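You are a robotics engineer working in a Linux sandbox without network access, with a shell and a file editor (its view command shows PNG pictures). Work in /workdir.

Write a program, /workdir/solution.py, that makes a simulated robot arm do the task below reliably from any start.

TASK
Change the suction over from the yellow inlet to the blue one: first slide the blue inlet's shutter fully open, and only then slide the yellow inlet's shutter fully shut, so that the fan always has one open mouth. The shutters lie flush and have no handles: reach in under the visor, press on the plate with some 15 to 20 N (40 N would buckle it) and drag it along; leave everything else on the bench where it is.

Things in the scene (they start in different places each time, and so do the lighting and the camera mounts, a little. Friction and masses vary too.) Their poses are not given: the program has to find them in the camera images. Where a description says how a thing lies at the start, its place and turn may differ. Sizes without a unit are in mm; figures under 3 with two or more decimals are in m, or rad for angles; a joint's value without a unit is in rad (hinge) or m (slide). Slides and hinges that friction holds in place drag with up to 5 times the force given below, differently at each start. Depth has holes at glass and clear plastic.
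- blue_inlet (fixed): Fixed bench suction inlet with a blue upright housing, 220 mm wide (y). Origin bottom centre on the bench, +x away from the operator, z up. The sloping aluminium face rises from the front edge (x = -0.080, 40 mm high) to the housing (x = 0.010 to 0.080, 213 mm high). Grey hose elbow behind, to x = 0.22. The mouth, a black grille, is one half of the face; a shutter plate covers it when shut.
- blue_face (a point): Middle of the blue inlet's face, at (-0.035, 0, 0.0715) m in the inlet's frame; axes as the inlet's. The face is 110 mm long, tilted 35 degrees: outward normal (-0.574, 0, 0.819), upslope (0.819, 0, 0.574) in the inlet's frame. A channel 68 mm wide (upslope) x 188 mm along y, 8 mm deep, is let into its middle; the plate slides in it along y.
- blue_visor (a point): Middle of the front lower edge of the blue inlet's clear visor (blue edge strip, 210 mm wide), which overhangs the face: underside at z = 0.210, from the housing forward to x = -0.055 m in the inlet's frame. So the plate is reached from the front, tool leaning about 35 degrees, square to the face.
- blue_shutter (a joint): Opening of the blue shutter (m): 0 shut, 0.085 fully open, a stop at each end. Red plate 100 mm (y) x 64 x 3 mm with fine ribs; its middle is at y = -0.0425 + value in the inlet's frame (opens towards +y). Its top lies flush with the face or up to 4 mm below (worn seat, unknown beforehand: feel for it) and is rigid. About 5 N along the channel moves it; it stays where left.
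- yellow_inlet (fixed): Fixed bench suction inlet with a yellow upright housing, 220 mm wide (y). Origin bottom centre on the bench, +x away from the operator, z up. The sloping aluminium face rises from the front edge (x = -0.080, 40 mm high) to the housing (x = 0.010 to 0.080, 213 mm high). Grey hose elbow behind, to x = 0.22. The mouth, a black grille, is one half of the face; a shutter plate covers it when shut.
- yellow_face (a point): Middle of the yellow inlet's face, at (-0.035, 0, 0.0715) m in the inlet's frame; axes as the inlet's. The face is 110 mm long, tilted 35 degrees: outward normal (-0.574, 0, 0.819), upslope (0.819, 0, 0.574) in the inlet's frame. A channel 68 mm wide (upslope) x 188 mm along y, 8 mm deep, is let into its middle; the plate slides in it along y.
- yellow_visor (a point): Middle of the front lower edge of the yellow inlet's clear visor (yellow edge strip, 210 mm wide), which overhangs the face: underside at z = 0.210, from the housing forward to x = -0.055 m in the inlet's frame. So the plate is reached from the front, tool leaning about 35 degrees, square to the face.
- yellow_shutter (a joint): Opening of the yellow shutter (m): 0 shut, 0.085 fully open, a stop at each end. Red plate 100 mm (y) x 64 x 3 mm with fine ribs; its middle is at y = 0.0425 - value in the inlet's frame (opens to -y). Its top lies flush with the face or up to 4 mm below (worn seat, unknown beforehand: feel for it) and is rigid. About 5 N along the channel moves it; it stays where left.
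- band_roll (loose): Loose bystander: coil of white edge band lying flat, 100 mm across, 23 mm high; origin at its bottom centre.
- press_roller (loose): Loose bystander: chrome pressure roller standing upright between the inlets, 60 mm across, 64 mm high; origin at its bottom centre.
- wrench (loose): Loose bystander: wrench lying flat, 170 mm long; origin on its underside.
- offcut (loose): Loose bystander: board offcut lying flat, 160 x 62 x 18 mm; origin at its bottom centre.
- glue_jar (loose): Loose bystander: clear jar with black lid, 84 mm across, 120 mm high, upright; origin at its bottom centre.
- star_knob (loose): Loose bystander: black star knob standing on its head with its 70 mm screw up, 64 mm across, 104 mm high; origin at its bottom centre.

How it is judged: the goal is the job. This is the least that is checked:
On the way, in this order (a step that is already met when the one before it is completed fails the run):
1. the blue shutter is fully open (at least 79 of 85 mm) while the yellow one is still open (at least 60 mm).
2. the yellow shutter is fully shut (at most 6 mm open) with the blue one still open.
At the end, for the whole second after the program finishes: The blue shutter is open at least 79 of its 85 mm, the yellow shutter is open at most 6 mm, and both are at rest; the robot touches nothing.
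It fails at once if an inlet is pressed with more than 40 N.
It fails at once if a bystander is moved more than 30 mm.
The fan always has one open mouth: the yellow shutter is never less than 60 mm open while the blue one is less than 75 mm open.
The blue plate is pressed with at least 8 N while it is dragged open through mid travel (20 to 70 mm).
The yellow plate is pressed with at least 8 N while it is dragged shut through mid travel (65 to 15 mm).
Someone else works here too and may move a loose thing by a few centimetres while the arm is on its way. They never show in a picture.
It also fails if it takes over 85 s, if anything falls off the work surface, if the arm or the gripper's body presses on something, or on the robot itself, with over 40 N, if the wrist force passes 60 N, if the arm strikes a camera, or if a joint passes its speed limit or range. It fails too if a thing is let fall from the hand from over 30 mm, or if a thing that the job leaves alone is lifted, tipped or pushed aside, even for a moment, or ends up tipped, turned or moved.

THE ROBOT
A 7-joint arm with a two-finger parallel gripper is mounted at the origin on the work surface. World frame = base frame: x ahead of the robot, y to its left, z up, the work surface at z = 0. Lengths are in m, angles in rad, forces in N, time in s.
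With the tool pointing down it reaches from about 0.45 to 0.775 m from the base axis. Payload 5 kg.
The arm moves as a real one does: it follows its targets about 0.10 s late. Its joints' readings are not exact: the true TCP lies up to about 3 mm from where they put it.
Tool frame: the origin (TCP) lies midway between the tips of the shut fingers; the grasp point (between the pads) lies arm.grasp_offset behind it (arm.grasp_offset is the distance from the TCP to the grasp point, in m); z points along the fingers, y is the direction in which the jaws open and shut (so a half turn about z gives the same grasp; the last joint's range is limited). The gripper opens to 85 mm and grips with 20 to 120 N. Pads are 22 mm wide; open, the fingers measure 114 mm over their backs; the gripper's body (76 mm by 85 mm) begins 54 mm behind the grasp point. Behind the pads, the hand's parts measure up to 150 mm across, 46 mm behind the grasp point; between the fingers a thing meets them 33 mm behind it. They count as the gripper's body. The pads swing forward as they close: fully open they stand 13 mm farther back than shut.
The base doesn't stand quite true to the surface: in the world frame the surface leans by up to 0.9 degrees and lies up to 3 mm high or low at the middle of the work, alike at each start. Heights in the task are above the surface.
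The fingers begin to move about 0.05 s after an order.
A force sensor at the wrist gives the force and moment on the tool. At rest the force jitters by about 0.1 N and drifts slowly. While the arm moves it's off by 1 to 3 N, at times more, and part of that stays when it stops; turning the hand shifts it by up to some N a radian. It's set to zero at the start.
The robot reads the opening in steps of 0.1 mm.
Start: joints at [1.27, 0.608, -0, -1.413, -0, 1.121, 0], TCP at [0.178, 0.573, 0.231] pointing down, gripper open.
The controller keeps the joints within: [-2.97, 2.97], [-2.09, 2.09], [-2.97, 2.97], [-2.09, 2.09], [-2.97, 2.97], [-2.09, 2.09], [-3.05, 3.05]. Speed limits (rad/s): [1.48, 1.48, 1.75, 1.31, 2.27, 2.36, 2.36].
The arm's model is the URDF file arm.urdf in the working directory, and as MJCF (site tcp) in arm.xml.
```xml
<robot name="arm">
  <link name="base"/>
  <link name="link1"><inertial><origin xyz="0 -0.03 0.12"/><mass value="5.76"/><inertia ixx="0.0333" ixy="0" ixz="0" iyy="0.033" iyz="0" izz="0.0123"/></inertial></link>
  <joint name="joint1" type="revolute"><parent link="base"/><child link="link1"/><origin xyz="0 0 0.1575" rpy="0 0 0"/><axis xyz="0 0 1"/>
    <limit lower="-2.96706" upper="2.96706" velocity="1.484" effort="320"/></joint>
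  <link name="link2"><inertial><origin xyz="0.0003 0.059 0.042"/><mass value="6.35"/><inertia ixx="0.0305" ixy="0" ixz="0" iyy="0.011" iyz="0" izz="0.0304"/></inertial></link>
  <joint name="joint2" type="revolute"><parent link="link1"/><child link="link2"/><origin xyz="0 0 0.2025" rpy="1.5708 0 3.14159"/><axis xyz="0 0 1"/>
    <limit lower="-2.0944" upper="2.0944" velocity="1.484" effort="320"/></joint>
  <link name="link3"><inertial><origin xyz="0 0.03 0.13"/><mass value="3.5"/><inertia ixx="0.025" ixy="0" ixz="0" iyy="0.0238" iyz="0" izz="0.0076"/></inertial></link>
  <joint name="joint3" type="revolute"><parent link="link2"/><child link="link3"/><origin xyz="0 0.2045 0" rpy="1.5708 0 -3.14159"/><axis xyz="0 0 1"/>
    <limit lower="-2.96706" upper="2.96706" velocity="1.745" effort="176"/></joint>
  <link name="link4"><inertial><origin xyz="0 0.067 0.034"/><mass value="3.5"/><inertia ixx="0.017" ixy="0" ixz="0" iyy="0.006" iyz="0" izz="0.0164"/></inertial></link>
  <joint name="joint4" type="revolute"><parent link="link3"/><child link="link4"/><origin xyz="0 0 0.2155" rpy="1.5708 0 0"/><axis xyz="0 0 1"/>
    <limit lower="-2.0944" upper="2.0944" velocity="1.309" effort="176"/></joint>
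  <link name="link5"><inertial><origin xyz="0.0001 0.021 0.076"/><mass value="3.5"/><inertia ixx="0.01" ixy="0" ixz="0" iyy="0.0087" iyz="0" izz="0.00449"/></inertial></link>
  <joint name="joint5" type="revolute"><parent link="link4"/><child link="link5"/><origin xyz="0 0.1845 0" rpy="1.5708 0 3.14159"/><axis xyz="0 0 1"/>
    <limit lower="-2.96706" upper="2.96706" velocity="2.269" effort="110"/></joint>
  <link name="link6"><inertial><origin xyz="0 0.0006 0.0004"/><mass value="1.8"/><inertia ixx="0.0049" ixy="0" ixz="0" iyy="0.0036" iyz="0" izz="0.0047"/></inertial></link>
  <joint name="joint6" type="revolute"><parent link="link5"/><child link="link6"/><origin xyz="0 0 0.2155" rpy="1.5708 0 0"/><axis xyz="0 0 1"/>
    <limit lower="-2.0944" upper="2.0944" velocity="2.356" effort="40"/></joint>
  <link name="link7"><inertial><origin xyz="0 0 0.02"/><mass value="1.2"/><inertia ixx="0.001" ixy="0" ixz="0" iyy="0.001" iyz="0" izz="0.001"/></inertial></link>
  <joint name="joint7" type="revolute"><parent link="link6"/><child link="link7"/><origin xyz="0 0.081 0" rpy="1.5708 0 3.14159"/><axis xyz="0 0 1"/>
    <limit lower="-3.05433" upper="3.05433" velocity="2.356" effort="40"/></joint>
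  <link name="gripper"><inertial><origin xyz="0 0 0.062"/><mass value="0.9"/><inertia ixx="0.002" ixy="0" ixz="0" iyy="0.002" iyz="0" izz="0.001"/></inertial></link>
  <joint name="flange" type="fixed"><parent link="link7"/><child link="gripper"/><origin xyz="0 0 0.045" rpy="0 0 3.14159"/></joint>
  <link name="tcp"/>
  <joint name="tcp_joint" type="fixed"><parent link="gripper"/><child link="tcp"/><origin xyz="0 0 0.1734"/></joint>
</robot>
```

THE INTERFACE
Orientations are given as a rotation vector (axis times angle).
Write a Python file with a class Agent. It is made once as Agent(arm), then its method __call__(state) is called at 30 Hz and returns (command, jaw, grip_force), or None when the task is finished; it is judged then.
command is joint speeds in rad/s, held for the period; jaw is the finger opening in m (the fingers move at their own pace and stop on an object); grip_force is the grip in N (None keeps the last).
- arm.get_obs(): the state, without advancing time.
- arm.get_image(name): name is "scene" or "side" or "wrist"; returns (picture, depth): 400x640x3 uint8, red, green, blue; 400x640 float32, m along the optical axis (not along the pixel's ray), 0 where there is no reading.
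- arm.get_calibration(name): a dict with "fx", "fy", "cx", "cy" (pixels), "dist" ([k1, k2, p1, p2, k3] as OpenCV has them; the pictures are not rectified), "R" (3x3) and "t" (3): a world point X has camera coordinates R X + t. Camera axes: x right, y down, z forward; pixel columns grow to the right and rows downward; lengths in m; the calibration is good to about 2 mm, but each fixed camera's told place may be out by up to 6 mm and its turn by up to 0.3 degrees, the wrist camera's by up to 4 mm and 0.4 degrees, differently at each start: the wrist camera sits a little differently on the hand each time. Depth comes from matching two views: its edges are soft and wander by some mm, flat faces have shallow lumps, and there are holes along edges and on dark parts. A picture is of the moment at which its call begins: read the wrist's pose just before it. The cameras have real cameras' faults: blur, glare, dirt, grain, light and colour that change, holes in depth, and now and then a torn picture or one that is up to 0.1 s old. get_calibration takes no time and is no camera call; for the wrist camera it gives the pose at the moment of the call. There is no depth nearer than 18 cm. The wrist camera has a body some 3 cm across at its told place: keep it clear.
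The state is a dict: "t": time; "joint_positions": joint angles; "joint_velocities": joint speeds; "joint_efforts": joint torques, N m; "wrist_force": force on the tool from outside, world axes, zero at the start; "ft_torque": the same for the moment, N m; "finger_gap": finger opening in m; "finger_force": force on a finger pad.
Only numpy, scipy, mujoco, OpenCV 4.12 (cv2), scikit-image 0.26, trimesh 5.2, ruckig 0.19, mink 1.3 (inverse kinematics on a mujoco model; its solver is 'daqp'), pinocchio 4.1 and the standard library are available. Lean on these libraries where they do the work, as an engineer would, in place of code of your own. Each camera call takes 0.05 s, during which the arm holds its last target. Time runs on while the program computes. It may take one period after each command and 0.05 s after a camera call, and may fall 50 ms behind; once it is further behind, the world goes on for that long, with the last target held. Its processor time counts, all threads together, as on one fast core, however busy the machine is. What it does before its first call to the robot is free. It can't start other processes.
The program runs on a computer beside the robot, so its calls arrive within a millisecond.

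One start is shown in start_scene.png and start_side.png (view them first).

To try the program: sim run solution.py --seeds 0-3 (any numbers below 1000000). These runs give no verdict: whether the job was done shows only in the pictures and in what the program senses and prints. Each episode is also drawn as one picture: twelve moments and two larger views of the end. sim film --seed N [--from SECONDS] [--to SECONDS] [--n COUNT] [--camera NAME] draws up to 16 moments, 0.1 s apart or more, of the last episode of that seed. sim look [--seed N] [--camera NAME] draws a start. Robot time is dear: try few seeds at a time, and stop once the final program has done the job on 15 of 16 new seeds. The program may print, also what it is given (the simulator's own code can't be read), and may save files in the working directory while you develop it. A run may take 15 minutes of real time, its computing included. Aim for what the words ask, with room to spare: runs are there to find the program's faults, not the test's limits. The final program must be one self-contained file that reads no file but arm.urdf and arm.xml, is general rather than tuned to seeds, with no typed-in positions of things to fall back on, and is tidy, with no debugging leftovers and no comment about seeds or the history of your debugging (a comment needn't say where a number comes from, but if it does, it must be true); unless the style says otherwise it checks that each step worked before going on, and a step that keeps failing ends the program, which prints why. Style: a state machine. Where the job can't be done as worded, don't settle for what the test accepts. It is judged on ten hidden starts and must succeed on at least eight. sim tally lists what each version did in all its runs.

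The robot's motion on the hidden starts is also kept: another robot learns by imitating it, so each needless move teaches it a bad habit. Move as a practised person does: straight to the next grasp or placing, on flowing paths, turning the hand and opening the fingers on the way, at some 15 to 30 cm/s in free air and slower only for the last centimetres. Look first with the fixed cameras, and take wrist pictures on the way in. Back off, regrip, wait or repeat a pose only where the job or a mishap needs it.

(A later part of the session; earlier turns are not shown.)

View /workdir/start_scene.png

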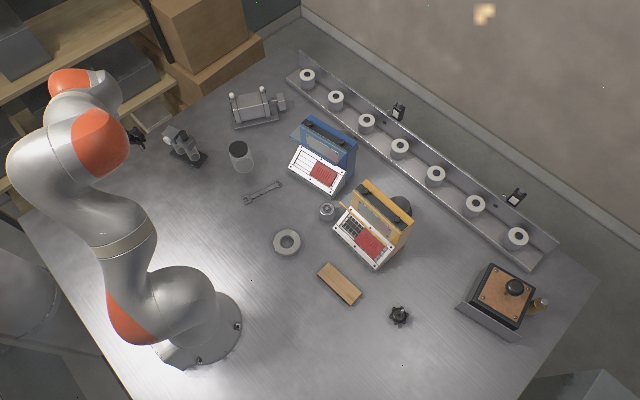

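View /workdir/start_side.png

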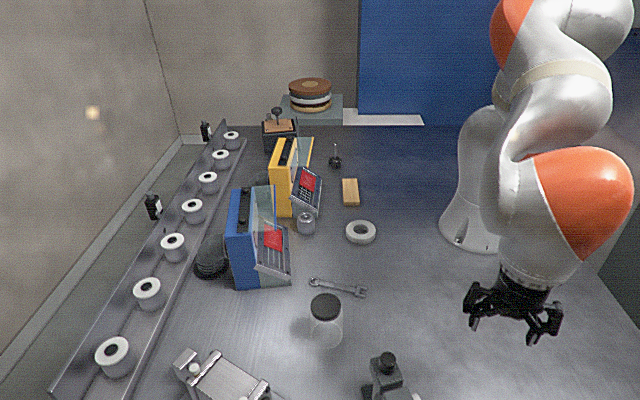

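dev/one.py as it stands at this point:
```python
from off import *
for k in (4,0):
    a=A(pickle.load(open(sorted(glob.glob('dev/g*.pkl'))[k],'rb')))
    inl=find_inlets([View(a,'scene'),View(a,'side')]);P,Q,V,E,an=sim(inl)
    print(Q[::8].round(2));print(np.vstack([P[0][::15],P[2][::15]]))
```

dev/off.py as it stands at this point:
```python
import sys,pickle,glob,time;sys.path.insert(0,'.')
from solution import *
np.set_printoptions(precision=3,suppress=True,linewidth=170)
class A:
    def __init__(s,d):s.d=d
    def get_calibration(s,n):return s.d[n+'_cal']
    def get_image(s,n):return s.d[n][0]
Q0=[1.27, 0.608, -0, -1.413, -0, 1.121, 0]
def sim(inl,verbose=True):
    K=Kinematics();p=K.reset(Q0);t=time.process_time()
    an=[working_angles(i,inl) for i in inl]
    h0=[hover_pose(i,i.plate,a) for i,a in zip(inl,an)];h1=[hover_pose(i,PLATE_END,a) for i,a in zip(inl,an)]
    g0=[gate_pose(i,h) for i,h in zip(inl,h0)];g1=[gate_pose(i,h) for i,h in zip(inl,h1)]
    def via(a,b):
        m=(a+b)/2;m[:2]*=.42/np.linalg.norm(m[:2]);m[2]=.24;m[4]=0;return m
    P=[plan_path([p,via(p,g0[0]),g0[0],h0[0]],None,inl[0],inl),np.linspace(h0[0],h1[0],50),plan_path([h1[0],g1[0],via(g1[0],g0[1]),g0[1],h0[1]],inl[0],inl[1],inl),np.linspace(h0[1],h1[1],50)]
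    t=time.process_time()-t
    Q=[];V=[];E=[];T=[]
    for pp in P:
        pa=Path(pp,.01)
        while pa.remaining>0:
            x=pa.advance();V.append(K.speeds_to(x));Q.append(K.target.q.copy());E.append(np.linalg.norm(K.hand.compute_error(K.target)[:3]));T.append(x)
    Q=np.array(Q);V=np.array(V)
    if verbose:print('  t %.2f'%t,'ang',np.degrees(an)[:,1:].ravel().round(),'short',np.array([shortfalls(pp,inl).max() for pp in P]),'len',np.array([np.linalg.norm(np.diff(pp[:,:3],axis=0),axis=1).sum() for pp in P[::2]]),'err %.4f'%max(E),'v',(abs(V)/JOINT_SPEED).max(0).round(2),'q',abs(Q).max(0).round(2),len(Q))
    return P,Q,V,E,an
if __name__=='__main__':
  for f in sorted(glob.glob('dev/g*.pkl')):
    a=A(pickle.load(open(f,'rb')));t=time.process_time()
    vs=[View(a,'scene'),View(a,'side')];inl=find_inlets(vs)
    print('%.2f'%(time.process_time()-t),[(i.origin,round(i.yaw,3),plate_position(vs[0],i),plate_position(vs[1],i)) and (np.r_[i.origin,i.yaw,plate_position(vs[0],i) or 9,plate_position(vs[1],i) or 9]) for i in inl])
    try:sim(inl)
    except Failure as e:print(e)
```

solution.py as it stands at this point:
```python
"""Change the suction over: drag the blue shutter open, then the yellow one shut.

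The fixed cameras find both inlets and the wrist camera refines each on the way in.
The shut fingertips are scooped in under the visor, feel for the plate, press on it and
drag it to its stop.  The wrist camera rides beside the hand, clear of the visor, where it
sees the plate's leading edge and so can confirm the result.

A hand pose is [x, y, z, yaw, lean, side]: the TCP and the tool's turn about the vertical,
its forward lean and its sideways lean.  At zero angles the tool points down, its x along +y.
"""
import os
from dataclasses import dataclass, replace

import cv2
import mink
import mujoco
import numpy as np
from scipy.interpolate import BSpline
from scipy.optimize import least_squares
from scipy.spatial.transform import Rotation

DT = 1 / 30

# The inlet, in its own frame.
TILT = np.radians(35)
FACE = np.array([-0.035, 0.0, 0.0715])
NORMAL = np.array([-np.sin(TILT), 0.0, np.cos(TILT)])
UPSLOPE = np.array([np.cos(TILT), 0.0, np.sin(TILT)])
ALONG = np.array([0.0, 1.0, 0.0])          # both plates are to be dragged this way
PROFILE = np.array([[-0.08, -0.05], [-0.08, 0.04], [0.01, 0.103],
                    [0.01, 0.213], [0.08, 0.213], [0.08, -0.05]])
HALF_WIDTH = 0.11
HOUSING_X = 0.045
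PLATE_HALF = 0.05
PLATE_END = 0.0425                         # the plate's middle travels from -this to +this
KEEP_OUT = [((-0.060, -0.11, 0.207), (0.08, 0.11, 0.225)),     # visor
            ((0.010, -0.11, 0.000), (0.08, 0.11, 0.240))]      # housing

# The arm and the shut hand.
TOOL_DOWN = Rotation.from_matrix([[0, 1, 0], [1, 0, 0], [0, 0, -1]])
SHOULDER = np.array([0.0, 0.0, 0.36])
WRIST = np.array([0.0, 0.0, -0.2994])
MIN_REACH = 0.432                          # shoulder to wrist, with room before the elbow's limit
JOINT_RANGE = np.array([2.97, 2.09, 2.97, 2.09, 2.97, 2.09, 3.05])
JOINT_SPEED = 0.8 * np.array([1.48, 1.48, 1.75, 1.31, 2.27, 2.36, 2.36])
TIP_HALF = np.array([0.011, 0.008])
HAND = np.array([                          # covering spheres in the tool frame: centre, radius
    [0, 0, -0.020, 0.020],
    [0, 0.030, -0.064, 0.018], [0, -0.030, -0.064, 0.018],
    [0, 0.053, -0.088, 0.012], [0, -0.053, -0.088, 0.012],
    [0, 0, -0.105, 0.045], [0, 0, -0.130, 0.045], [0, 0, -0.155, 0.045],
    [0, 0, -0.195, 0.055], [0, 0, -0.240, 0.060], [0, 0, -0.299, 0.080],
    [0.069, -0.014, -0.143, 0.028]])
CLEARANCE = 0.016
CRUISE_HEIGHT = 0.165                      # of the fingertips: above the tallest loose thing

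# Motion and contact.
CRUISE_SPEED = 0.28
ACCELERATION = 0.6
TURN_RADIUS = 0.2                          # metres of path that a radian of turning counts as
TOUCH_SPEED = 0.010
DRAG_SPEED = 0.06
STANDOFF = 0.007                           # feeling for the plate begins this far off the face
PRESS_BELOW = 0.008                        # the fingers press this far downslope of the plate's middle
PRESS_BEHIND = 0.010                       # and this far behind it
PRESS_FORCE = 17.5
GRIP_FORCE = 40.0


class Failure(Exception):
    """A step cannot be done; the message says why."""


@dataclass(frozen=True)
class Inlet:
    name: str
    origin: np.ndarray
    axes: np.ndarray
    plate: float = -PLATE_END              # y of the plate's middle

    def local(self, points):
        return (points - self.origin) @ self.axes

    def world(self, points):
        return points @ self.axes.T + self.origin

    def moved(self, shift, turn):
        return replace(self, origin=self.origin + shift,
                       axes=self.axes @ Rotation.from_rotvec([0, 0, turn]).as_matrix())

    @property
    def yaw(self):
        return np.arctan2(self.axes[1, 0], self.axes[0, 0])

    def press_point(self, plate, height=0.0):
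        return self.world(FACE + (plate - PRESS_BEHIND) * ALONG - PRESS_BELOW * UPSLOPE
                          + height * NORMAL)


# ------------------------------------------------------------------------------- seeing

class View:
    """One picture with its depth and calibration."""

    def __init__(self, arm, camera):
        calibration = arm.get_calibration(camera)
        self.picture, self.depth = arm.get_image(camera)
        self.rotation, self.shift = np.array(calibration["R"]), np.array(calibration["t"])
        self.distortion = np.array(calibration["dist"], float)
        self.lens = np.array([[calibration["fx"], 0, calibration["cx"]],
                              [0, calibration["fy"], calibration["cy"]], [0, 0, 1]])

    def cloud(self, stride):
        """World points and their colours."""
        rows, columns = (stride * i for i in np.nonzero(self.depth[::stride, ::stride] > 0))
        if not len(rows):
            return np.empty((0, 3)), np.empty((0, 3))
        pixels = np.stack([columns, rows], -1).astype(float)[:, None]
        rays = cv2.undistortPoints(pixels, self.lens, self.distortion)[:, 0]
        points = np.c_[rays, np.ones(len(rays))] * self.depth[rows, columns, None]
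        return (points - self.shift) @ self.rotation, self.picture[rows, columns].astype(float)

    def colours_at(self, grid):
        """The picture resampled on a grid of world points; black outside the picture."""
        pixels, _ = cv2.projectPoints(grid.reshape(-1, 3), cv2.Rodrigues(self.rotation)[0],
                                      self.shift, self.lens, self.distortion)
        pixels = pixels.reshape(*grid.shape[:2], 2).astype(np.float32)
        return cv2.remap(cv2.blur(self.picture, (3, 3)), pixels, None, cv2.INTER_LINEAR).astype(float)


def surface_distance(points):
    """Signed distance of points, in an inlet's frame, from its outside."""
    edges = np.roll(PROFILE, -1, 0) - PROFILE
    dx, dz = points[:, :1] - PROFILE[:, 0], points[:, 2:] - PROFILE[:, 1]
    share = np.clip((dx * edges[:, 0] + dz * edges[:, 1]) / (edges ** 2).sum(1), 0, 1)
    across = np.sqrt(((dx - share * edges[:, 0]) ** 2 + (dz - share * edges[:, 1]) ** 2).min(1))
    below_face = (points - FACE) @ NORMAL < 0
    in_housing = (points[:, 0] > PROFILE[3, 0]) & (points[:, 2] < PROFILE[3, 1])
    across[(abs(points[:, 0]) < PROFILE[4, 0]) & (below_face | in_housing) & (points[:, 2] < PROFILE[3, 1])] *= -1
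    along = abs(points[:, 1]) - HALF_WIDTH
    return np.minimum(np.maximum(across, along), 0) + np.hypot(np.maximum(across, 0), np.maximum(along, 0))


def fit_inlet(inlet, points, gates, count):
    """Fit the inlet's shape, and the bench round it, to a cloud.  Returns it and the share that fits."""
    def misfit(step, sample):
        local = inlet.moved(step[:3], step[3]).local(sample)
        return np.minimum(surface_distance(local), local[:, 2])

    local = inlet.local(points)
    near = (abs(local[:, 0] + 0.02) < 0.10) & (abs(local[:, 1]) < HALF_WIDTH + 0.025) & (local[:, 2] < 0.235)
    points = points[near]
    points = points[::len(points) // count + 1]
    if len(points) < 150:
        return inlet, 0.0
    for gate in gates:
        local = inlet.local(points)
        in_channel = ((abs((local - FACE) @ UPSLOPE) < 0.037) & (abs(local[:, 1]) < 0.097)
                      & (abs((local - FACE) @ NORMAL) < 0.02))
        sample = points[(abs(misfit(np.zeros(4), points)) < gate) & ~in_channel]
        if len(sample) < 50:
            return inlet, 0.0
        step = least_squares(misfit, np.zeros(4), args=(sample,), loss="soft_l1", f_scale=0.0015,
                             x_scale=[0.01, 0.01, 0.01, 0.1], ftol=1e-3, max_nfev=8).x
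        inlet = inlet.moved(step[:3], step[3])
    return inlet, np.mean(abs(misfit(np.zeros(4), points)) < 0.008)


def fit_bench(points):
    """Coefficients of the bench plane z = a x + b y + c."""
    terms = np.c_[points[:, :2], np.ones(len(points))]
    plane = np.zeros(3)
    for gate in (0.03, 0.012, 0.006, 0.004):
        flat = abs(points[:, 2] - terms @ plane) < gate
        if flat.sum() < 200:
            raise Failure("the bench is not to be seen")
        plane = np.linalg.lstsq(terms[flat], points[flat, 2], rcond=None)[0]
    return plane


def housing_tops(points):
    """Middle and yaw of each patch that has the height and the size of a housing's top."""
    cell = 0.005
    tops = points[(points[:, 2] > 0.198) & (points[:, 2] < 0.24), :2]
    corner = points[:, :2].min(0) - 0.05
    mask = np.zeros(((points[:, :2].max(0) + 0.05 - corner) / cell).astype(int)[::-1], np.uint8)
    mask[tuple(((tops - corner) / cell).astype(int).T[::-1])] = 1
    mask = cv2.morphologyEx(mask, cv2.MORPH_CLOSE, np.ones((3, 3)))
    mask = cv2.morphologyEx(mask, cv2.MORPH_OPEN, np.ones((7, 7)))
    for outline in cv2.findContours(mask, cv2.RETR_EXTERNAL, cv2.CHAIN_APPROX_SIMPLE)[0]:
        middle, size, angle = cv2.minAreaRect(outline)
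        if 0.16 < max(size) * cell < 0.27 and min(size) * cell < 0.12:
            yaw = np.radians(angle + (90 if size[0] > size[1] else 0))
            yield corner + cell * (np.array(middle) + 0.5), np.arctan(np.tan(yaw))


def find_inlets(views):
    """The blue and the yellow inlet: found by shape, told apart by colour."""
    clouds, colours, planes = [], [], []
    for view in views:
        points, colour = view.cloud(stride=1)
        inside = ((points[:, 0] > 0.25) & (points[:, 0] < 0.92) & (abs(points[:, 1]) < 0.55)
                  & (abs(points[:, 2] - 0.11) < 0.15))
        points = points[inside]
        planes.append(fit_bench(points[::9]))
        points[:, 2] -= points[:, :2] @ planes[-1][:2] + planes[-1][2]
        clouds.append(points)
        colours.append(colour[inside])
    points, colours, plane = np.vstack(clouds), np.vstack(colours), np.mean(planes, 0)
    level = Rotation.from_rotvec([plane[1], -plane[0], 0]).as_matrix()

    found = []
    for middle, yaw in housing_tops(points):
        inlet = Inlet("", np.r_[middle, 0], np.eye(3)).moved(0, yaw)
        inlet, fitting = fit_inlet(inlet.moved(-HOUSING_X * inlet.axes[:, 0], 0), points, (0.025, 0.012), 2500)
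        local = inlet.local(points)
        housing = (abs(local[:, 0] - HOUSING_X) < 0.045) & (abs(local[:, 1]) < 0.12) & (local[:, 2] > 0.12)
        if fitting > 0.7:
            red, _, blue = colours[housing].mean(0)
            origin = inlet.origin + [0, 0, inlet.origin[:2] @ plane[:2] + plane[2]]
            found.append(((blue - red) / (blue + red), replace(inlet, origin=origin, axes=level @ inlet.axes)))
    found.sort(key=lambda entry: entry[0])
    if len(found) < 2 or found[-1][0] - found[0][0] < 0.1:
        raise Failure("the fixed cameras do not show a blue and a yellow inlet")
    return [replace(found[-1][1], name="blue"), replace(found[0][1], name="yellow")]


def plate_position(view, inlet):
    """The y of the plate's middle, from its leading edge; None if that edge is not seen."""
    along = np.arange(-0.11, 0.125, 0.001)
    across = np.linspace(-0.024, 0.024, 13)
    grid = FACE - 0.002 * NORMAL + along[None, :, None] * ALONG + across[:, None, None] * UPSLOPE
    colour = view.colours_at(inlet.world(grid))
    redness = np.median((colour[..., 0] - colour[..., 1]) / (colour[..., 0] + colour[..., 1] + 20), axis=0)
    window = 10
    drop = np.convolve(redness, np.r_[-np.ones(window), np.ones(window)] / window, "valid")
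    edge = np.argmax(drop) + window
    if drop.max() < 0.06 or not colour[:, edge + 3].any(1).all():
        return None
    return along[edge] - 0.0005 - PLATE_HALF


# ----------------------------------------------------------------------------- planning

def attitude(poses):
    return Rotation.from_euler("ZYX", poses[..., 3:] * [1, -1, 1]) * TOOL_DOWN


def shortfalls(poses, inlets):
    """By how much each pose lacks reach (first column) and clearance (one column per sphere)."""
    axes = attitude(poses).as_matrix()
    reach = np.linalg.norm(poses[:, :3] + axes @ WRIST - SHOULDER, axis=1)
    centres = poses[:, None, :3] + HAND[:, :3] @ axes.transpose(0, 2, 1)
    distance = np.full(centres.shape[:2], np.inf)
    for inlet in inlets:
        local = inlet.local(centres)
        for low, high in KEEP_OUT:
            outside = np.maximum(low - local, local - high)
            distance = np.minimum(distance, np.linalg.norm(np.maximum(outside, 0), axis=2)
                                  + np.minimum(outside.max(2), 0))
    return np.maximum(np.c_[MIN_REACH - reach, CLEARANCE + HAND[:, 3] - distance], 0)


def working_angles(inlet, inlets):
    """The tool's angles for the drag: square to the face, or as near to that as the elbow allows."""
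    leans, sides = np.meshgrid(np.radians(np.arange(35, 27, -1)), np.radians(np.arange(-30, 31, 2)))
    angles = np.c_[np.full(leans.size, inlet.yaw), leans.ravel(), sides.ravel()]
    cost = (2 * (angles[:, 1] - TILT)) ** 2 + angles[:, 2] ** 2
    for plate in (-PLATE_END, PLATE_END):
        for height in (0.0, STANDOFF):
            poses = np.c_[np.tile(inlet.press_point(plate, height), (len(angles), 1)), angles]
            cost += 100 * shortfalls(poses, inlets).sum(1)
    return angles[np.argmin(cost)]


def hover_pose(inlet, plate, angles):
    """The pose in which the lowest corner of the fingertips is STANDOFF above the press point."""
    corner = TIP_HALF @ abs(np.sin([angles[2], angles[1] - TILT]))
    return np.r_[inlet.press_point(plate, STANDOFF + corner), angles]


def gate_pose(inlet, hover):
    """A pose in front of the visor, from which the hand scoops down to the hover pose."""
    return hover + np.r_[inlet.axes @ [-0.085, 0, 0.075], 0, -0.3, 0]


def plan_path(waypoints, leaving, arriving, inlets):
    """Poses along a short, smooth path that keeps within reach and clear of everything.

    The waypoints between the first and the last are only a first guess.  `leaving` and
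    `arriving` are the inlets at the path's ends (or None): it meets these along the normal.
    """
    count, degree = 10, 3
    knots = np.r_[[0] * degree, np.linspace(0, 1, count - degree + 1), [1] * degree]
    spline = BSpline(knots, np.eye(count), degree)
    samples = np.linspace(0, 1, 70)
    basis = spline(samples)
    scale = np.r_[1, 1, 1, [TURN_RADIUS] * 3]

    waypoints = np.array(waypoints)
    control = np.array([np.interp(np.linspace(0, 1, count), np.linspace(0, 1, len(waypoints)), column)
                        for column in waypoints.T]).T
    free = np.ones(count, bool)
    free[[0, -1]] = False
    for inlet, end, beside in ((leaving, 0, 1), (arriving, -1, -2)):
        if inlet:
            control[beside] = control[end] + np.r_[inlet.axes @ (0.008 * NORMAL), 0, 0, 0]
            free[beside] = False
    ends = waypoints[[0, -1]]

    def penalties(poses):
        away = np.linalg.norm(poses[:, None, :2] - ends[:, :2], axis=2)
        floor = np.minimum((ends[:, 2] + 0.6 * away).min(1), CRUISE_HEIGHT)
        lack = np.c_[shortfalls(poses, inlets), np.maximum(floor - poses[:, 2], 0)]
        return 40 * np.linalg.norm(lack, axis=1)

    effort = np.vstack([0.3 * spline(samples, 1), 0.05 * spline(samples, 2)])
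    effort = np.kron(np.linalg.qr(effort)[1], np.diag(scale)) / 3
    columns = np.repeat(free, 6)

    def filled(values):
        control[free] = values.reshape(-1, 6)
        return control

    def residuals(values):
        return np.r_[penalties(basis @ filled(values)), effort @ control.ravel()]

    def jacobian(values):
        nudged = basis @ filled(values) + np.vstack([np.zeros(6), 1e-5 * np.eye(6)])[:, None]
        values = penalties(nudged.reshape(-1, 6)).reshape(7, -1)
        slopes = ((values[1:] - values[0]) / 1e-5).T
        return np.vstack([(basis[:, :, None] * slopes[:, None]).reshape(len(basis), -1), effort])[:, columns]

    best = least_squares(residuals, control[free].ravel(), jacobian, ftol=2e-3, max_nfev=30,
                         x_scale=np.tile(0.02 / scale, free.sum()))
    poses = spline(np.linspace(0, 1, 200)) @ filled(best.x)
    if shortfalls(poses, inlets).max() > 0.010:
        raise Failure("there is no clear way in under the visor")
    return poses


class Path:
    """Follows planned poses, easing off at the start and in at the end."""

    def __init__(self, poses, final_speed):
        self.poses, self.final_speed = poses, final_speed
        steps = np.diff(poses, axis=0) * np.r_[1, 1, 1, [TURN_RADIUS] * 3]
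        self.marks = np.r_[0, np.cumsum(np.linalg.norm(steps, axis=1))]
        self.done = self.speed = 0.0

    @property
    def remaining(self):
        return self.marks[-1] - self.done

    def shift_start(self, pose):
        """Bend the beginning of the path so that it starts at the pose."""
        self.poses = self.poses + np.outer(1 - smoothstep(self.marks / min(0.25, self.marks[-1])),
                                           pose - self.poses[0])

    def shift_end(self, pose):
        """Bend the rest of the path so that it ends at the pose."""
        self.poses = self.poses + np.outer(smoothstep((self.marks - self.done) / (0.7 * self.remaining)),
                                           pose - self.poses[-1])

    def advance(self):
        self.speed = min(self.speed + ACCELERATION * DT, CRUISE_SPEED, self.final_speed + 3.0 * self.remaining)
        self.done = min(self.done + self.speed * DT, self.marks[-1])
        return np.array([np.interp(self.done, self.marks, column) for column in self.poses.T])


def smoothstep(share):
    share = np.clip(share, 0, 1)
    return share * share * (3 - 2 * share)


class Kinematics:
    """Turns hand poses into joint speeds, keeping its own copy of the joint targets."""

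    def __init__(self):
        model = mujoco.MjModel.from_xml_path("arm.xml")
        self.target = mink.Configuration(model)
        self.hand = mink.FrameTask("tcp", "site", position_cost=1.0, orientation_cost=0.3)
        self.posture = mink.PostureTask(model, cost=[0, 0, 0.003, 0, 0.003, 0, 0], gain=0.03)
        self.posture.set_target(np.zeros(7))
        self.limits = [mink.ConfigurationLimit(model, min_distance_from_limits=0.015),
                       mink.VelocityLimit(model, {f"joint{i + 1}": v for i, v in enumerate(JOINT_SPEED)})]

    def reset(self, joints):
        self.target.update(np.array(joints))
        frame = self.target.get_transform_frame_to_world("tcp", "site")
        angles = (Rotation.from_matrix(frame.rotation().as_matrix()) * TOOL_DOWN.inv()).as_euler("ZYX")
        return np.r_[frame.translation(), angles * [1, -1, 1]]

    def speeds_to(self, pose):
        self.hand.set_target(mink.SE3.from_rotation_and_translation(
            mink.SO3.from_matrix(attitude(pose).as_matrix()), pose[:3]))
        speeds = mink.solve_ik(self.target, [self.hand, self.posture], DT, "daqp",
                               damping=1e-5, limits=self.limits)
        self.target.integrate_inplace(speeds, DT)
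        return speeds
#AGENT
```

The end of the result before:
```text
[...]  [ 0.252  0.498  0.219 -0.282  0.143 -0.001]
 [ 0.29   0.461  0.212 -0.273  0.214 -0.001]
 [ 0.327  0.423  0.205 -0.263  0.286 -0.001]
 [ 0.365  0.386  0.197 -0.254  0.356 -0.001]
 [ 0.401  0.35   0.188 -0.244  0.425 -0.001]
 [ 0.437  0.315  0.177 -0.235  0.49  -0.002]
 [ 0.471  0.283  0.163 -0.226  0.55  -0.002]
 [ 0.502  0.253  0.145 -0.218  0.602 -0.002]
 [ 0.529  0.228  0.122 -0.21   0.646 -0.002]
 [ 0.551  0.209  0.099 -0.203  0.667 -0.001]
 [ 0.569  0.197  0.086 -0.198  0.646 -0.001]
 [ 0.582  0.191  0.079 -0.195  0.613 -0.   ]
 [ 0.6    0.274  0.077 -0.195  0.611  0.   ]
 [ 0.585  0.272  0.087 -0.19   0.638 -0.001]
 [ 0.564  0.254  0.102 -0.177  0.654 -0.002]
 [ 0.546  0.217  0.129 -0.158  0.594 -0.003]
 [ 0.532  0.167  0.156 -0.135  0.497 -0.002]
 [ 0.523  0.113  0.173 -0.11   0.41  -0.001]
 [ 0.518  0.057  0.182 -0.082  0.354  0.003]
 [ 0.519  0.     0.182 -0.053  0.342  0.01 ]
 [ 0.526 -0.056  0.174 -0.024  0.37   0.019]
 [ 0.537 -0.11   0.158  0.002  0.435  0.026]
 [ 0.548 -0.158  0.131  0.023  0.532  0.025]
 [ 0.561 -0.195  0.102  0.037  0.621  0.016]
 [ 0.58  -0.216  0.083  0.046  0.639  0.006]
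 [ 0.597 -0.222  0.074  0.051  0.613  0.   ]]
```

```bash
cd /workdir; python3 - <<'E'
s=open('solution.py').read()
head=s[:s.index('# ----------------------------------------------------------------------------- planning')]
head=head.replace("""
A hand pose is [x, y, z, yaw, lean, side]: the TCP and the tool's turn about the vertical,
its forward lean and its sideways lean.  At zero angles the tool points down, its x along +y.
""","").replace("import os\n","")
head=head.replace("JOINT_RANGE = np.array([2.97, 2.09, 2.97, 2.09, 2.97, 2.09, 3.05])\n","PLAN_RANGE = np.array([2.8, 1.9, 2.8, 2.04, 2.8, 1.9, 2.7])\n")
head=head.replace("TURN_RADIUS = 0.2                          # metres of path that a radian of turning counts as\n","")
head=head.replace("GRIP_FORCE = 40.0\n","""GRIP_FORCE = 40.0
CONTACT_FORCE = 2.5
PRESS_GAIN = 0.0004                        # m/s for each newton of error
TOTAL_FORCE_LIMIT = 34.0
END_TOLERANCE = 0.004
TRIES = 3
""")
body='''# ----------------------------------------------------------------------------- planning

class Kinematics:
    """The arm's model: hand poses for many joint vectors at once, and joint steps for a pose."""

    def __init__(self):
        model = mujoco.MjModel.from_xml_path("arm.xml")
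        self.offsets = np.vstack([model.body_pos[1:], model.site_pos])
        self.turns = Rotation.from_quat(model.body_quat[1:], scalar_first=True).as_matrix()
        self.configuration = mink.Configuration(model)
        self.task = mink.FrameTask("tcp", "site", position_cost=1.0, orientation_cost=0.1)
        self.limits = [mink.ConfigurationLimit(model, min_distance_from_limits=0.012),
                       mink.VelocityLimit(model, {f"joint{i + 1}": v for i, v in enumerate(JOINT_SPEED)})]

    def hand(self, joints):
        """TCP positions and tool axes for rows of joint angles."""
        position, axes = np.zeros((len(joints), 3)), np.eye(3)
        for link, turn in enumerate(self.turns):
            position = position + axes @ self.offsets[link]
            axes = axes @ turn
            if link < 7:
                axes = axes @ Rotation.from_rotvec(np.outer(joints[:, link], [0, 0, 1])).as_matrix()
        return position + axes @ self.offsets[-1], axes

    def position(self, joints):
        return self.hand(joints[None])[0][0]

    def towards(self, joints, position, axes, periods=1):
        """Joint angles for the pose, as near to it as the given number of periods allows."""
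        self.configuration.update(joints)
        self.task.set_target(mink.SE3.from_rotation_and_translation(mink.SO3.from_matrix(axes), position))
        for _ in range(periods):
            speeds = mink.solve_ik(self.configuration, [self.task], DT, "daqp", damping=2e-5, limits=self.limits)
            self.configuration.integrate_inplace(speeds, DT)
        return self.configuration.q.copy()


def crowding(positions, axes, inlets):
    """By how much each of the hand's spheres lacks clearance from the inlets, for each pose."""
    centres = positions[:, None] + HAND[:, :3] @ axes.transpose(0, 2, 1)
    distance = np.full(centres.shape[:2], np.inf)
    for inlet in inlets:
        local = inlet.local(centres)
        for low, high in KEEP_OUT:
            outside = np.maximum(low - local, local - high)
            distance = np.minimum(distance, np.linalg.norm(np.maximum(outside, 0), axis=2)
                                  + np.minimum(outside.max(2), 0))
    return np.maximum(CLEARANCE + HAND[:, 3] - distance, 0)


def working_attitude(inlet, inlets):
    """The tool's axes for the drag: square to the face, or as near to that as the elbow allows."""
    lean, side = (a.ravel() for a in np.meshgrid(np.radians(np.arange(35, 27, -1)),
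                                                 np.radians(np.arange(-30, 31, 2))))
    axes = inlet.axes @ (Rotation.from_euler("YX", np.c_[-lean, side]) * TOOL_DOWN).as_matrix()
    cost = (2 * (lean - TILT)) ** 2 + side ** 2
    for plate in (-PLATE_END, PLATE_END):
        for height in (0.0, STANDOFF):
            positions = np.tile(inlet.press_point(plate, height), (len(axes), 1))
            reach = np.linalg.norm(positions + axes @ WRIST - SHOULDER, axis=1)
            cost += 100 * (np.maximum(MIN_REACH - reach, 0) + crowding(positions, axes, inlets).sum(1))
    return axes[np.argmin(cost)]


def hover_point(inlet, plate, axes):
    """The TCP's place when the lowest corner of the fingertips is STANDOFF above the face."""
    corner = TIP_HALF @ abs(inlet.axes @ NORMAL @ axes[:, :2])
    return inlet.press_point(plate, STANDOFF + corner)


def plan_path(kinematics, start, goals, inlets, leaving=None, arriving=None):
    """Joint angles along a short, smooth, clear path to the first of the goals (position, axes).

    Further goals are poses that must follow easily from the path's end.  `leaving` and
    `arriving` are the inlets at the path's ends, if any: it meets these along the normal.
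    """
    count, degree, steps, extra = 9, 3, 50, len(goals) - 1
    spline = BSpline(np.r_[[0] * degree, np.linspace(0, 1, count - degree + 1), [1] * degree],
                     np.eye(count), degree)
    basis = block_diag(spline(np.linspace(0, 1, steps)), np.eye(extra))
    rows = np.eye(steps + extra)
    ends = np.array([kinematics.position(start), goals[0][0]])

    def features(joints):
        """Per row: 7 joint angles, 3 TCP coordinates, 6 tool axis components, 1 violation."""
        positions, axes = kinematics.hand(joints)
        away = np.linalg.norm(positions[:, None, :2] - ends[:, :2], axis=2)
        floor = np.minimum((ends[:, 2] + 0.6 * away).min(1), CRUISE_HEIGHT)
        lack = np.c_[crowding(positions, axes, inlets), floor - positions[:, 2], 0.3 * (abs(joints) - PLAN_RANGE)]
        return np.c_[joints, positions, axes[:, :, 0], axes[:, :, 2], np.linalg.norm(np.maximum(lack, 0), axis=1)]

    # Each cost term is: weights over the rows @ some of the features - wanted values.
    angle, place, turn, violation = slice(0, 7), slice(7, 10), slice(10, 16), slice(16, 17)
    effort = np.linalg.qr(np.vstack([5 * np.diff(rows[:steps], 1, 0), 40 * np.diff(rows[:steps], 2, 0)]))[1]
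    terms = [(0.15 * effort, angle, 0), (effort, place, 0), (25 * rows, violation, 0),
             (0.5 * np.diff(rows[steps - 1:], 1, 0), angle, 0),
             (60 * rows[steps - 1:], place, 60 * np.array([position for position, _ in goals]))]
    if arriving:
        terms.append((10 * rows[steps - 1:], turn, 10 * np.array([np.r_[a[:, 0], a[:, 2]] for _, a in goals])))
    for inlet, row, end in ((leaving, 2, 0), (arriving, steps - 3, 1)):
        if inlet:
            terms.append((30 * rows[row:row + 1], place, 30 * (ends[end] + 0.010 * inlet.axes @ NORMAL)))

    def control(values):
        return np.vstack([start, values.reshape(-1, 7)])

    def residuals(values):
        table = features(basis @ control(values))
        return np.concatenate([(weights @ table[:, part] - wanted).ravel() for weights, part, wanted in terms])

    def jacobian(values):
        nudged = basis @ control(values) + np.vstack([np.zeros(7), 1e-6 * np.eye(7)])[:, None]
        tables = features(nudged.reshape(-1, 7)).reshape(8, len(basis), -1)
        slopes = np.einsum("jsf,sc->sfcj", (tables[1:] - tables[0]) / 1e-6, basis[:, 1:])
        return np.vstack([(weights @ slopes[:, part].reshape(len(basis), -1)).reshape(-1, len(values))
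                          for weights, part, _ in terms])

    guess = np.tile(start, (count + extra, 1))
    if arriving:
        bearing = np.arctan2(ends[1, 1], ends[1, 0])
        reaching = np.array([bearing, 0.75, 0, -1.9, 0, 0, bearing - arriving.yaw - np.pi / 2])
        share = np.minimum(np.arange(count + extra) / (count - 1), 1)[:, None]
        guess += share * (reaching - start) + np.sin(np.pi * share) * [0, -0.35, 0, -0.1, 0, 0.3, 0]
    best = least_squares(residuals, guess[1:].ravel(), jacobian, method="lm", ftol=3e-3, max_nfev=40)
    joints = spline(np.linspace(0, 1, 200)) @ control(best.x)[:count]
    if features(joints)[:, violation].max() > 0.010:
        raise Failure("there is no clear way past the visor")
    if arriving:
        joints += smoothstep(np.linspace(0, 1, 200))[:, None] * (kinematics.towards(joints[-1], *goals[0], 4) - joints[-1])
    return joints


class Path:
    """Follows planned joint angles, easing off at the start and in at the end."""

    def __init__(self, kinematics, joints, final_speed):
        self.joints, self.final_speed = joints, final_speed
        travel = np.linalg.norm(np.diff(kinematics.hand(joints)[0], axis=0), axis=1)
        turning = abs(np.diff(joints, axis=0)) * CRUISE_SPEED / (0.8 * JOINT_SPEED)
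        self.marks = np.r_[0, np.cumsum(np.linalg.norm(np.c_[travel, turning], 4, axis=1))]
        self.done = self.speed = 0.0

    @property
    def remaining(self):
        return self.marks[-1] - self.done

    def shift_end(self, joints):
        """Bend the rest of the path so that it ends at these joint angles."""
        share = smoothstep((self.marks - self.done) / (0.8 * self.remaining))
        self.joints = self.joints + np.outer(share, joints - self.joints[-1])

    def advance(self):
        self.speed = min(self.speed + ACCELERATION * DT, CRUISE_SPEED, self.final_speed + 3.0 * self.remaining)
        self.done = min(self.done + self.speed * DT, self.marks[-1])
        return np.array([np.interp(self.done, self.marks, column) for column in self.joints.T])


def smoothstep(share):
    share = np.clip(share, 0, 1)
    return share * share * (3 - 2 * share)
#AGENT
'''
head=head.replace("from scipy.optimize","from scipy.linalg import block_diag\nfrom scipy.optimize")
open('solution.py','w').write(head+body)
s=open('dev/off.py').read()
a=s.index('def sim');b=s.index("if __name__")
s=s[:a]+'''K=Kinematics()
def sim(inl,verbose=True):
    q=np.array(Q0,float);Q=[q];E=[];t=[];cr=[];L=[];an=[];prev=None;P=[]
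    def run(J):
        pa=Path(K,J,.01)
        while pa.remaining>0:Q.append(pa.advance())
        p,ax=K.hand(J);cr.append(crowding(p,ax,inl).max());L.append(np.linalg.norm(np.diff(p,axis=0),axis=1).sum());P.append(p)
    for i in inl:
        t0=time.process_time();ax=working_attitude(i,inl);z=i.axes.T@ax[:,2];an+=[np.arctan2(z[0],-z[2]),np.arcsin(z[1])]
        g=[(hover_point(i,y,ax),ax) for y in np.linspace(i.plate,PLATE_END,3)]
        J=plan_path(K,Q[-1],g,inl,prev,i);t.append(time.process_time()-t0);run(J);prev=i
        E.append(np.linalg.norm(K.position(Q[-1])-g[0][0]))
        for p in np.vstack([np.linspace(g[0][0],i.press_point(i.plate,-.003),20),np.linspace(i.press_point(i.plate,-.003),i.press_point(PLATE_END+.005,-.003),45),np.linspace(i.press_point(PLATE_END+.005,-.003),i.press_point(PLATE_END+.005,0),10)]):
            Q.append(K.towards(Q[-1],p,ax));E.append(np.linalg.norm(K.position(Q[-1])-p))
    t0=time.process_time();J=plan_path(K,Q[-1],[(K.position(Q[-1])+i.axes@[-.075,0,.06],ax)],inl,prev);t.append(time.process_time()-t0);run(J)
    Q=np.array(Q);V=np.diff(Q,axis=0)/DT
    if verbose:print('  t',np.round(t,2),'ang',np.degrees(an).round(),'short',np.array(cr),'len',np.round(L,2),'err %.4f'%max(E),'v',(abs(V)/JOINT_SPEED).max(0).round(1),'q',abs(Q).max(0).round(2),len(Q))
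    return P,Q,V,E,cr
'''+s[b:]
open('dev/off.py','w').write(s)
E
export OMP_NUM_THREADS=1 OPENBLAS_NUM_THREADS=1; python3 dev/off.py | grep -v array; python3 dev/one.py
```

```text
  t [0.06 0.07 0.13] ang [35. -0. 35.  0.] short [0.003 0.001 0.001] len [0.59 0.59 0.1 ] err 0.0000 v [0.8 0.4 0.5 0.4 0.4 0.5 0.8] q [1.27 0.88 0.58 2.04 0.73 1.12 2.28] 405
  t [0.06 0.09 0.13] ang [35. -0. 35.  0.] short [0.005 0.002 0.   ] len [0.64 0.56 0.1 ] err 0.0000 v [0.5 0.5 0.3 0.5 0.6 0.6 0.7] q [1.27 0.86 0.54 2.04 0.59 1.12 1.69] 395
  t [0.06 0.08 0.04] ang [35.  0. 34. -4.] short [0.005 0.004 0.001] len [0.96 0.43 0.1 ] err 0.0000 v [0.8 0.6 0.4 0.4 0.5 0.4 0.6] q [1.32 0.89 0.81 2.05 0.75 1.12 2.7 ] 433
  t [0.09 0.06 0.04] ang [35. -0. 35.  0.] short [0.003 0.002 0.001] len [0.99 0.42 0.1 ] err 0.0000 v [0.7 0.5 0.4 0.5 0.4 0.2 0.6] q [1.27 0.93 0.62 2.04 0.5  1.12 2.7 ] 427
  t [0.1  0.07 0.09] ang [34. 24. 35. -0.] short [0.006 0.007 0.   ] len [0.9 0.4 0.1] err 0.0001 v [0.8 0.6 0.4 0.4 0.8 0.5 0.5] q [1.39 1.01 0.82 2.05 1.21 1.13 2.7 ] 437
  t [0.08 0.06 0.03] ang [35.  0. 35.  0.] short [0.004 0.002 0.001] len [0.66 0.58 0.1 ] err 0.0000 v [0.7 0.5 0.4 0.5 0.5 0.4 0.5] q [1.27 0.85 0.46 2.04 0.56 1.12 1.55] 398
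  t [0.07 0.09 0.04] ang [ 35. -16.  35.  -0.] short [0.001 0.004 0.001] len [0.62 0.62 0.1 ] err 0.0000 v [0.7 0.6 0.5 0.5 0.2 0.5 0.4] q [1.34 0.91 0.72 2.05 0.71 1.12 1.55] 403
  t [0.1  0.08 0.05] ang [34.  0. 35. -0.] short [0.003 0.003 0.001] len [0.62 0.54 0.1 ] err 0.0000 v [0.7 0.5 0.4 0.5 0.5 0.4 0.5] q [1.27 0.86 0.37 2.04 0.45 1.12 1.9 ] 392
  t [0.1  0.08 0.05] ang [35. -0. 35. -0.] short [0.    0.001 0.001] len [0.97 0.38 0.1 ] err 0.0000 v [0.6 0.5 0.3 0.5 0.3 0.3 0.3] q [1.27 0.95 0.6  2.04 0.85 1.12 1.41] 409
  t [0.06 0.13 0.03] ang [34. -0. 35.  0.] short [0.    0.002 0.001] len [0.9 0.3 0.1] err 0.0000 v [0.8 0.4 0.5 0.5 0.5 0.4 0.6] q [1.27 0.82 0.35 2.05 0.76 1.13 1.87] 404
  t [0.05 0.08 0.05] ang [35.  0. 35. -0.] short [0.002 0.001 0.001] len [0.63 0.61 0.1 ] err 0.0000 v [0.6 0.4 0.4 0.4 0.6 0.6 0.8] q [1.35 0.93 0.65 2.04 1.11 1.12 2.7 ] 415
  t [0.07 0.1  0.04] ang [34. 12. 35.  0.] short [0.004 0.001 0.001] len [0.9  0.39 0.1 ] err 0.0000 v [0.8 0.5 0.5 0.5 0.5 0.3 0.7] q [1.27 0.91 0.73 2.05 0.66 1.13 2.56] 442
there is no clear way past the visor
  t [0.06 0.08 0.08] ang [34. -6. 35.  0.] short [0.002 0.004 0.001] len [0.6  0.56 0.1 ] err 0.0000 v [0.5 0.5 0.3 0.4 0.6 0.6 0.7] q [1.34 0.83 0.61 2.04 0.76 1.12 1.52] 393
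  t [0.11 0.09 0.13] ang [35. -0. 35. -0.] short [0.003 0.003 0.001] len [1.01 0.41 0.1 ] err 0.0000 v [0.6 0.5 0.4 0.4 0.5 0.5 0.7] q [1.27 0.94 0.48 2.04 0.62 1.13 2.7 ] 430
  t [0.07 0.16 0.07] ang [ 35.  -0.  34. -12.] short [0.004 0.001 0.   ] len [1.04 0.49 0.1 ] err 0.0000 v [0.8 0.5 0.5 0.5 0.7 0.4 0.5] q [1.27 0.9  0.81 2.04 1.09 1.12 2.7 ] 451
  t [0.06 0.07 0.09] ang [35.  0. 35. -0.] short [0.003 0.001 0.001] len [0.57 0.68 0.1 ] err 0.0001 v [0.7 0.5 0.3 0.6 0.4 0.4 0.2] q [1.27 0.91 0.52 2.04 1.35 1.12 0.7 ] 401
  t [0.05 0.12 0.12] ang [35. -6. 34.  2.] short [0.002 0.006 0.   ] len [0.63 0.62 0.1 ] err 0.0000 v [0.7 0.6 0.4 0.4 0.4 0.5 0.7] q [1.35 0.88 0.68 2.04 0.78 1.12 2.18] 413
  t [0.1  0.07 0.09] ang [34. 24. 35. -0.] short [0.006 0.007 0.   ] len [0.9 0.4 0.1] err 0.0001 v [0.8 0.6 0.4 0.4 0.8 0.5 0.5] q [1.39 1.01 0.82 2.05 1.21 1.13 2.7 ] 437
[[ 1.27  0.61  0.   -1.41  0.    1.12  0.  ]
 [ 1.21  0.59  0.03 -1.45  0.    1.12 -0.07]
 [ 1.06  0.53  0.12 -1.55  0.02  1.13 -0.27]
 [ 0.87  0.48  0.2  -1.65  0.02  1.13 -0.49]
 [ 0.68  0.43  0.28 -1.75  0.03  1.13 -0.71]
 [ 0.48  0.39  0.35 -1.83  0.03  1.13 -0.93]
 [ 0.28  0.35  0.41 -1.9   0.02  1.11 -1.15]
 [ 0.07  0.32  0.46 -1.96  0.02  1.09 -1.36]
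 [-0.14  0.3   0.5  -2.    0.01  1.06 -1.56]
 [-0.35  0.3   0.55 -2.03  0.    1.01 -1.77]
 [-0.56  0.31  0.6  -2.04  0.    0.96 -1.97]
 [-0.78  0.36  0.65 -2.04  0.01  0.89 -2.16]
 [-0.99  0.44  0.7  -2.04  0.03  0.78 -2.34]
 [-1.18  0.57  0.74 -2.04  0.07  0.63 -2.48]
 [-1.34  0.74  0.78 -2.03  0.13  0.45 -2.59]
 [-1.39  0.89  0.8  -1.98  0.19  0.34 -2.64]
 [-1.38  0.95  0.8  -1.94  0.2   0.34 -2.66]
 [-1.37  0.97  0.8  -1.91  0.19  0.36 -2.66]
 [-1.37  0.98  0.8  -1.9   0.19  0.37 -2.67]
 [-1.36  0.99  0.79 -1.89  0.19  0.37 -2.67]
 [-1.35  1.    0.78 -1.88  0.19  0.36 -2.67]
 [-1.34  1.01  0.78 -1.88  0.19  0.35 -2.67]
 [-1.32  1.    0.79 -1.91  0.2   0.32 -2.66]
 [-1.31  1.    0.8  -1.94  0.21  0.28 -2.65]
 [-1.29  0.99  0.8  -1.96  0.21  0.25 -2.64]
 [-1.27  0.99  0.81 -1.99  0.22  0.21 -2.62]
 [-1.25  0.98  0.82 -2.01  0.23  0.17 -2.61]
 [-1.24  0.98  0.82 -2.02  0.24  0.17 -2.61]
 [-1.24  0.96  0.81 -2.03  0.24  0.18 -2.61]
 [-1.16  0.82  0.73 -2.02  0.23  0.32 -2.67]
 [-0.99  0.65  0.6  -2.03  0.25  0.54 -2.68]
 [-0.79  0.51  0.47 -2.04  0.35  0.65 -2.52]
 [-0.57  0.45  0.33 -2.04  0.53  0.66 -2.27]
 [-0.36  0.46  0.2  -2.04  0.74  0.56 -2.05]
 [-0.15  0.53  0.11 -2.05  0.94  0.37 -1.9 ]
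 [ 0.09  0.59  0.01 -2.04  1.04  0.17 -1.87]
 [ 0.32  0.64 -0.11 -2.02  1.04 -0.02 -1.93]
 [ 0.43  0.67 -0.18 -2.02  1.   -0.11 -1.99]
 [ 0.48  0.69 -0.21 -2.02  0.98 -0.15 -2.01]
 [ 0.5   0.7  -0.23 -2.02  0.97 -0.16 -2.03]
 [ 0.5   0.71 -0.23 -2.01  0.96 -0.17 -2.03]
 [ 0.49  0.72 -0.22 -2.01  0.95 -0.17 -2.02]
 [ 0.48  0.73 -0.21 -2.    0.94 -0.18 -2.02]
 [ 0.55  0.74 -0.26 -1.98  1.   -0.15 -2.03]
 [ 0.63  0.76 -0.33 -1.96  1.07 -0.12 -2.05]
 [ 0.73  0.79 -0.42 -1.93  1.14 -0.06 -2.06]
 [ 0.84  0.83 -0.52 -1.91  1.19  0.   -2.04]
 [ 0.94  0.88 -0.63 -1.88  1.21  0.08 -1.98]
 [ 1.    0.91 -0.7  -1.86  1.21  0.12 -1.93]
 [ 1.01  0.91 -0.7  -1.87  1.21  0.13 -1.93]
 [ 1.04  0.87 -0.72 -1.9   1.08  0.14 -1.96]
 [ 1.07  0.82 -0.74 -1.91  0.78  0.23 -2.01]
 [ 1.09  0.73 -0.75 -1.95  0.71  0.28 -2.01]
 [ 1.09  0.7  -0.76 -1.96  0.69  0.3  -2.01]
 [ 1.1   0.68 -0.76 -1.97  0.68  0.31 -2.01]]
[[ 0.178  0.573  0.231]
 [ 0.206  0.499  0.229]
 [ 0.234  0.424  0.227]
 [ 0.261  0.35   0.225]
 [ 0.287  0.276  0.222]
 [ 0.313  0.203  0.219]
 [ 0.337  0.131  0.214]
 [ 0.36   0.062  0.208]
 [ 0.383 -0.005  0.198]
 [ 0.403 -0.068  0.178]
 [ 0.42  -0.126  0.15 ]
 [ 0.442 -0.172  0.121]
 [ 0.47  -0.203  0.096]
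 [ 0.498 -0.216  0.078]
 [ 0.6    0.197  0.068]
 [ 0.591  0.199  0.077]
 [ 0.586  0.2    0.079]
 [ 0.583  0.201  0.079]
 [ 0.582  0.202  0.079]
 [ 0.581  0.203  0.08 ]
 [ 0.579  0.204  0.082]
 [ 0.575  0.205  0.084]
 [ 0.57   0.206  0.087]
 [ 0.564  0.207  0.092]
 [ 0.557  0.208  0.099]
 [ 0.548  0.208  0.108]
 [ 0.539  0.209  0.117]
 [ 0.529  0.209  0.127]]
  t [0.06 0.07 0.13] ang [35. -0. 35.  0.] short [0.003 0.001 0.001] len [0.59 0.59 0.1 ] err 0.0000 v [0.8 0.4 0.5 0.4 0.4 0.5 0.8] q [1.27 0.88 0.58 2.04 0.73 1.12 2.28] 405
[[ 1.27  0.61  0.   -1.41  0.    1.12  0.  ]
 [ 1.27  0.59 -0.03 -1.45 -0.02  1.1  -0.01]
 [ 1.27  0.55 -0.11 -1.56 -0.06  1.02 -0.02]
 [ 1.26  0.51 -0.2  -1.66 -0.11  0.92 -0.04]
 [ 1.25  0.49 -0.3  -1.76 -0.17  0.8  -0.06]
 [ 1.23  0.49 -0.4  -1.85 -0.22  0.67 -0.08]
 [ 1.2   0.52 -0.49 -1.92 -0.28  0.52 -0.11]
 [ 1.14  0.59 -0.56 -1.96 -0.35  0.35 -0.13]
 [ 1.06  0.71 -0.58 -1.97 -0.43  0.17 -0.17]
 [ 0.98  0.78 -0.57 -1.94 -0.48  0.1  -0.22]
 [ 0.93  0.8  -0.55 -1.92 -0.51  0.08 -0.24]
 [ 0.91  0.8  -0.53 -1.91 -0.52  0.07 -0.25]
 [ 0.9   0.81 -0.53 -1.91 -0.52  0.07 -0.26]
 [ 0.89  0.82 -0.53 -1.9  -0.52  0.06 -0.26]
 [ 0.89  0.83 -0.52 -1.89 -0.52  0.06 -0.26]
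 [ 0.89  0.83 -0.51 -1.87 -0.52  0.08 -0.25]
 [ 0.9   0.84 -0.5  -1.84 -0.51  0.11 -0.24]
 [ 0.91  0.85 -0.49 -1.81 -0.5   0.14 -0.24]
 [ 0.92  0.86 -0.47 -1.77 -0.49  0.18 -0.23]
 [ 0.93  0.87 -0.46 -1.74 -0.48  0.21 -0.23]
 [ 0.93  0.88 -0.45 -1.7  -0.48  0.24 -0.22]
 [ 0.94  0.88 -0.45 -1.71 -0.48  0.24 -0.22]
 [ 0.92  0.85 -0.43 -1.73 -0.52  0.22 -0.32]
 [ 0.86  0.77 -0.37 -1.82 -0.63  0.18 -0.63]
 [ 0.76  0.64 -0.3  -1.93 -0.71  0.18 -0.99]
 [ 0.66  0.52 -0.24 -2.   -0.73  0.24 -1.29]
 [ 0.54  0.44 -0.21 -2.04 -0.72  0.32 -1.56]
 [ 0.4   0.41 -0.19 -2.04 -0.7   0.35 -1.79]
 [ 0.24  0.42 -0.18 -2.04 -0.67  0.32 -1.98]
 [ 0.06  0.47 -0.14 -2.03 -0.62  0.23 -2.13]
 [-0.15  0.55 -0.07 -2.01 -0.53  0.12 -2.24]
 [-0.38  0.63  0.06 -1.96 -0.41  0.05 -2.28]
 [-0.61  0.71  0.25 -1.91 -0.25  0.03 -2.27]
 [-0.78  0.78  0.4  -1.87 -0.12  0.03 -2.24]
 [-0.84  0.81  0.47 -1.86 -0.07  0.04 -2.22]
 [-0.87  0.83  0.49 -1.85 -0.04  0.04 -2.21]
 [-0.88  0.83  0.51 -1.85 -0.03  0.04 -2.21]
 [-0.88  0.84  0.5  -1.85 -0.03  0.04 -2.21]
 [-0.87  0.85  0.5  -1.84 -0.03  0.03 -2.21]
 [-0.86  0.85  0.49 -1.85 -0.02  0.02 -2.2 ]
 [-0.82  0.83  0.47 -1.87 -0.01 -0.   -2.18]
 [-0.78  0.82  0.46 -1.89  0.01 -0.03 -2.17]
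 [-0.74  0.81  0.44 -1.91  0.03 -0.05 -2.15]
 [-0.69  0.79  0.42 -1.93  0.05 -0.07 -2.14]
 [-0.65  0.78  0.4  -1.95  0.07 -0.09 -2.12]
 [-0.65  0.78  0.4  -1.96  0.07 -0.09 -2.12]
 [-0.66  0.75  0.41 -1.98  0.06 -0.09 -2.14]
 [-0.73  0.67  0.44 -2.04  0.02 -0.01 -2.21]
 [-0.74  0.59  0.45 -2.04  0.03  0.13 -2.15]
 [-0.75  0.56  0.45 -2.04  0.03  0.19 -2.13]
 [-0.75  0.55  0.45 -2.04  0.03  0.21 -2.13]]
[[ 0.178  0.573  0.231]
 [ 0.217  0.538  0.224]
 [ 0.255  0.503  0.216]
 [ 0.293  0.468  0.209]
 [ 0.331  0.432  0.202]
 [ 0.367  0.397  0.195]
 [ 0.402  0.361  0.187]
 [ 0.435  0.327  0.178]
 [ 0.465  0.294  0.167]
 [ 0.492  0.264  0.151]
 [ 0.516  0.237  0.129]
 [ 0.538  0.216  0.108]
 [ 0.56   0.2    0.091]
 [ 0.58   0.192  0.079]
 [ 0.599 -0.132  0.066]
 [ 0.589 -0.133  0.076]
 [ 0.58  -0.133  0.079]
 [ 0.573 -0.135  0.082]
 [ 0.567 -0.137  0.086]
 [ 0.562 -0.138  0.09 ]
 [ 0.558 -0.138  0.093]
 [ 0.555 -0.138  0.097]
 [ 0.55  -0.138  0.102]
 [ 0.546 -0.137  0.107]
 [ 0.541 -0.137  0.112]
 [ 0.537 -0.137  0.116]
 [ 0.532 -0.137  0.121]
 [ 0.526 -0.137  0.126]]
```

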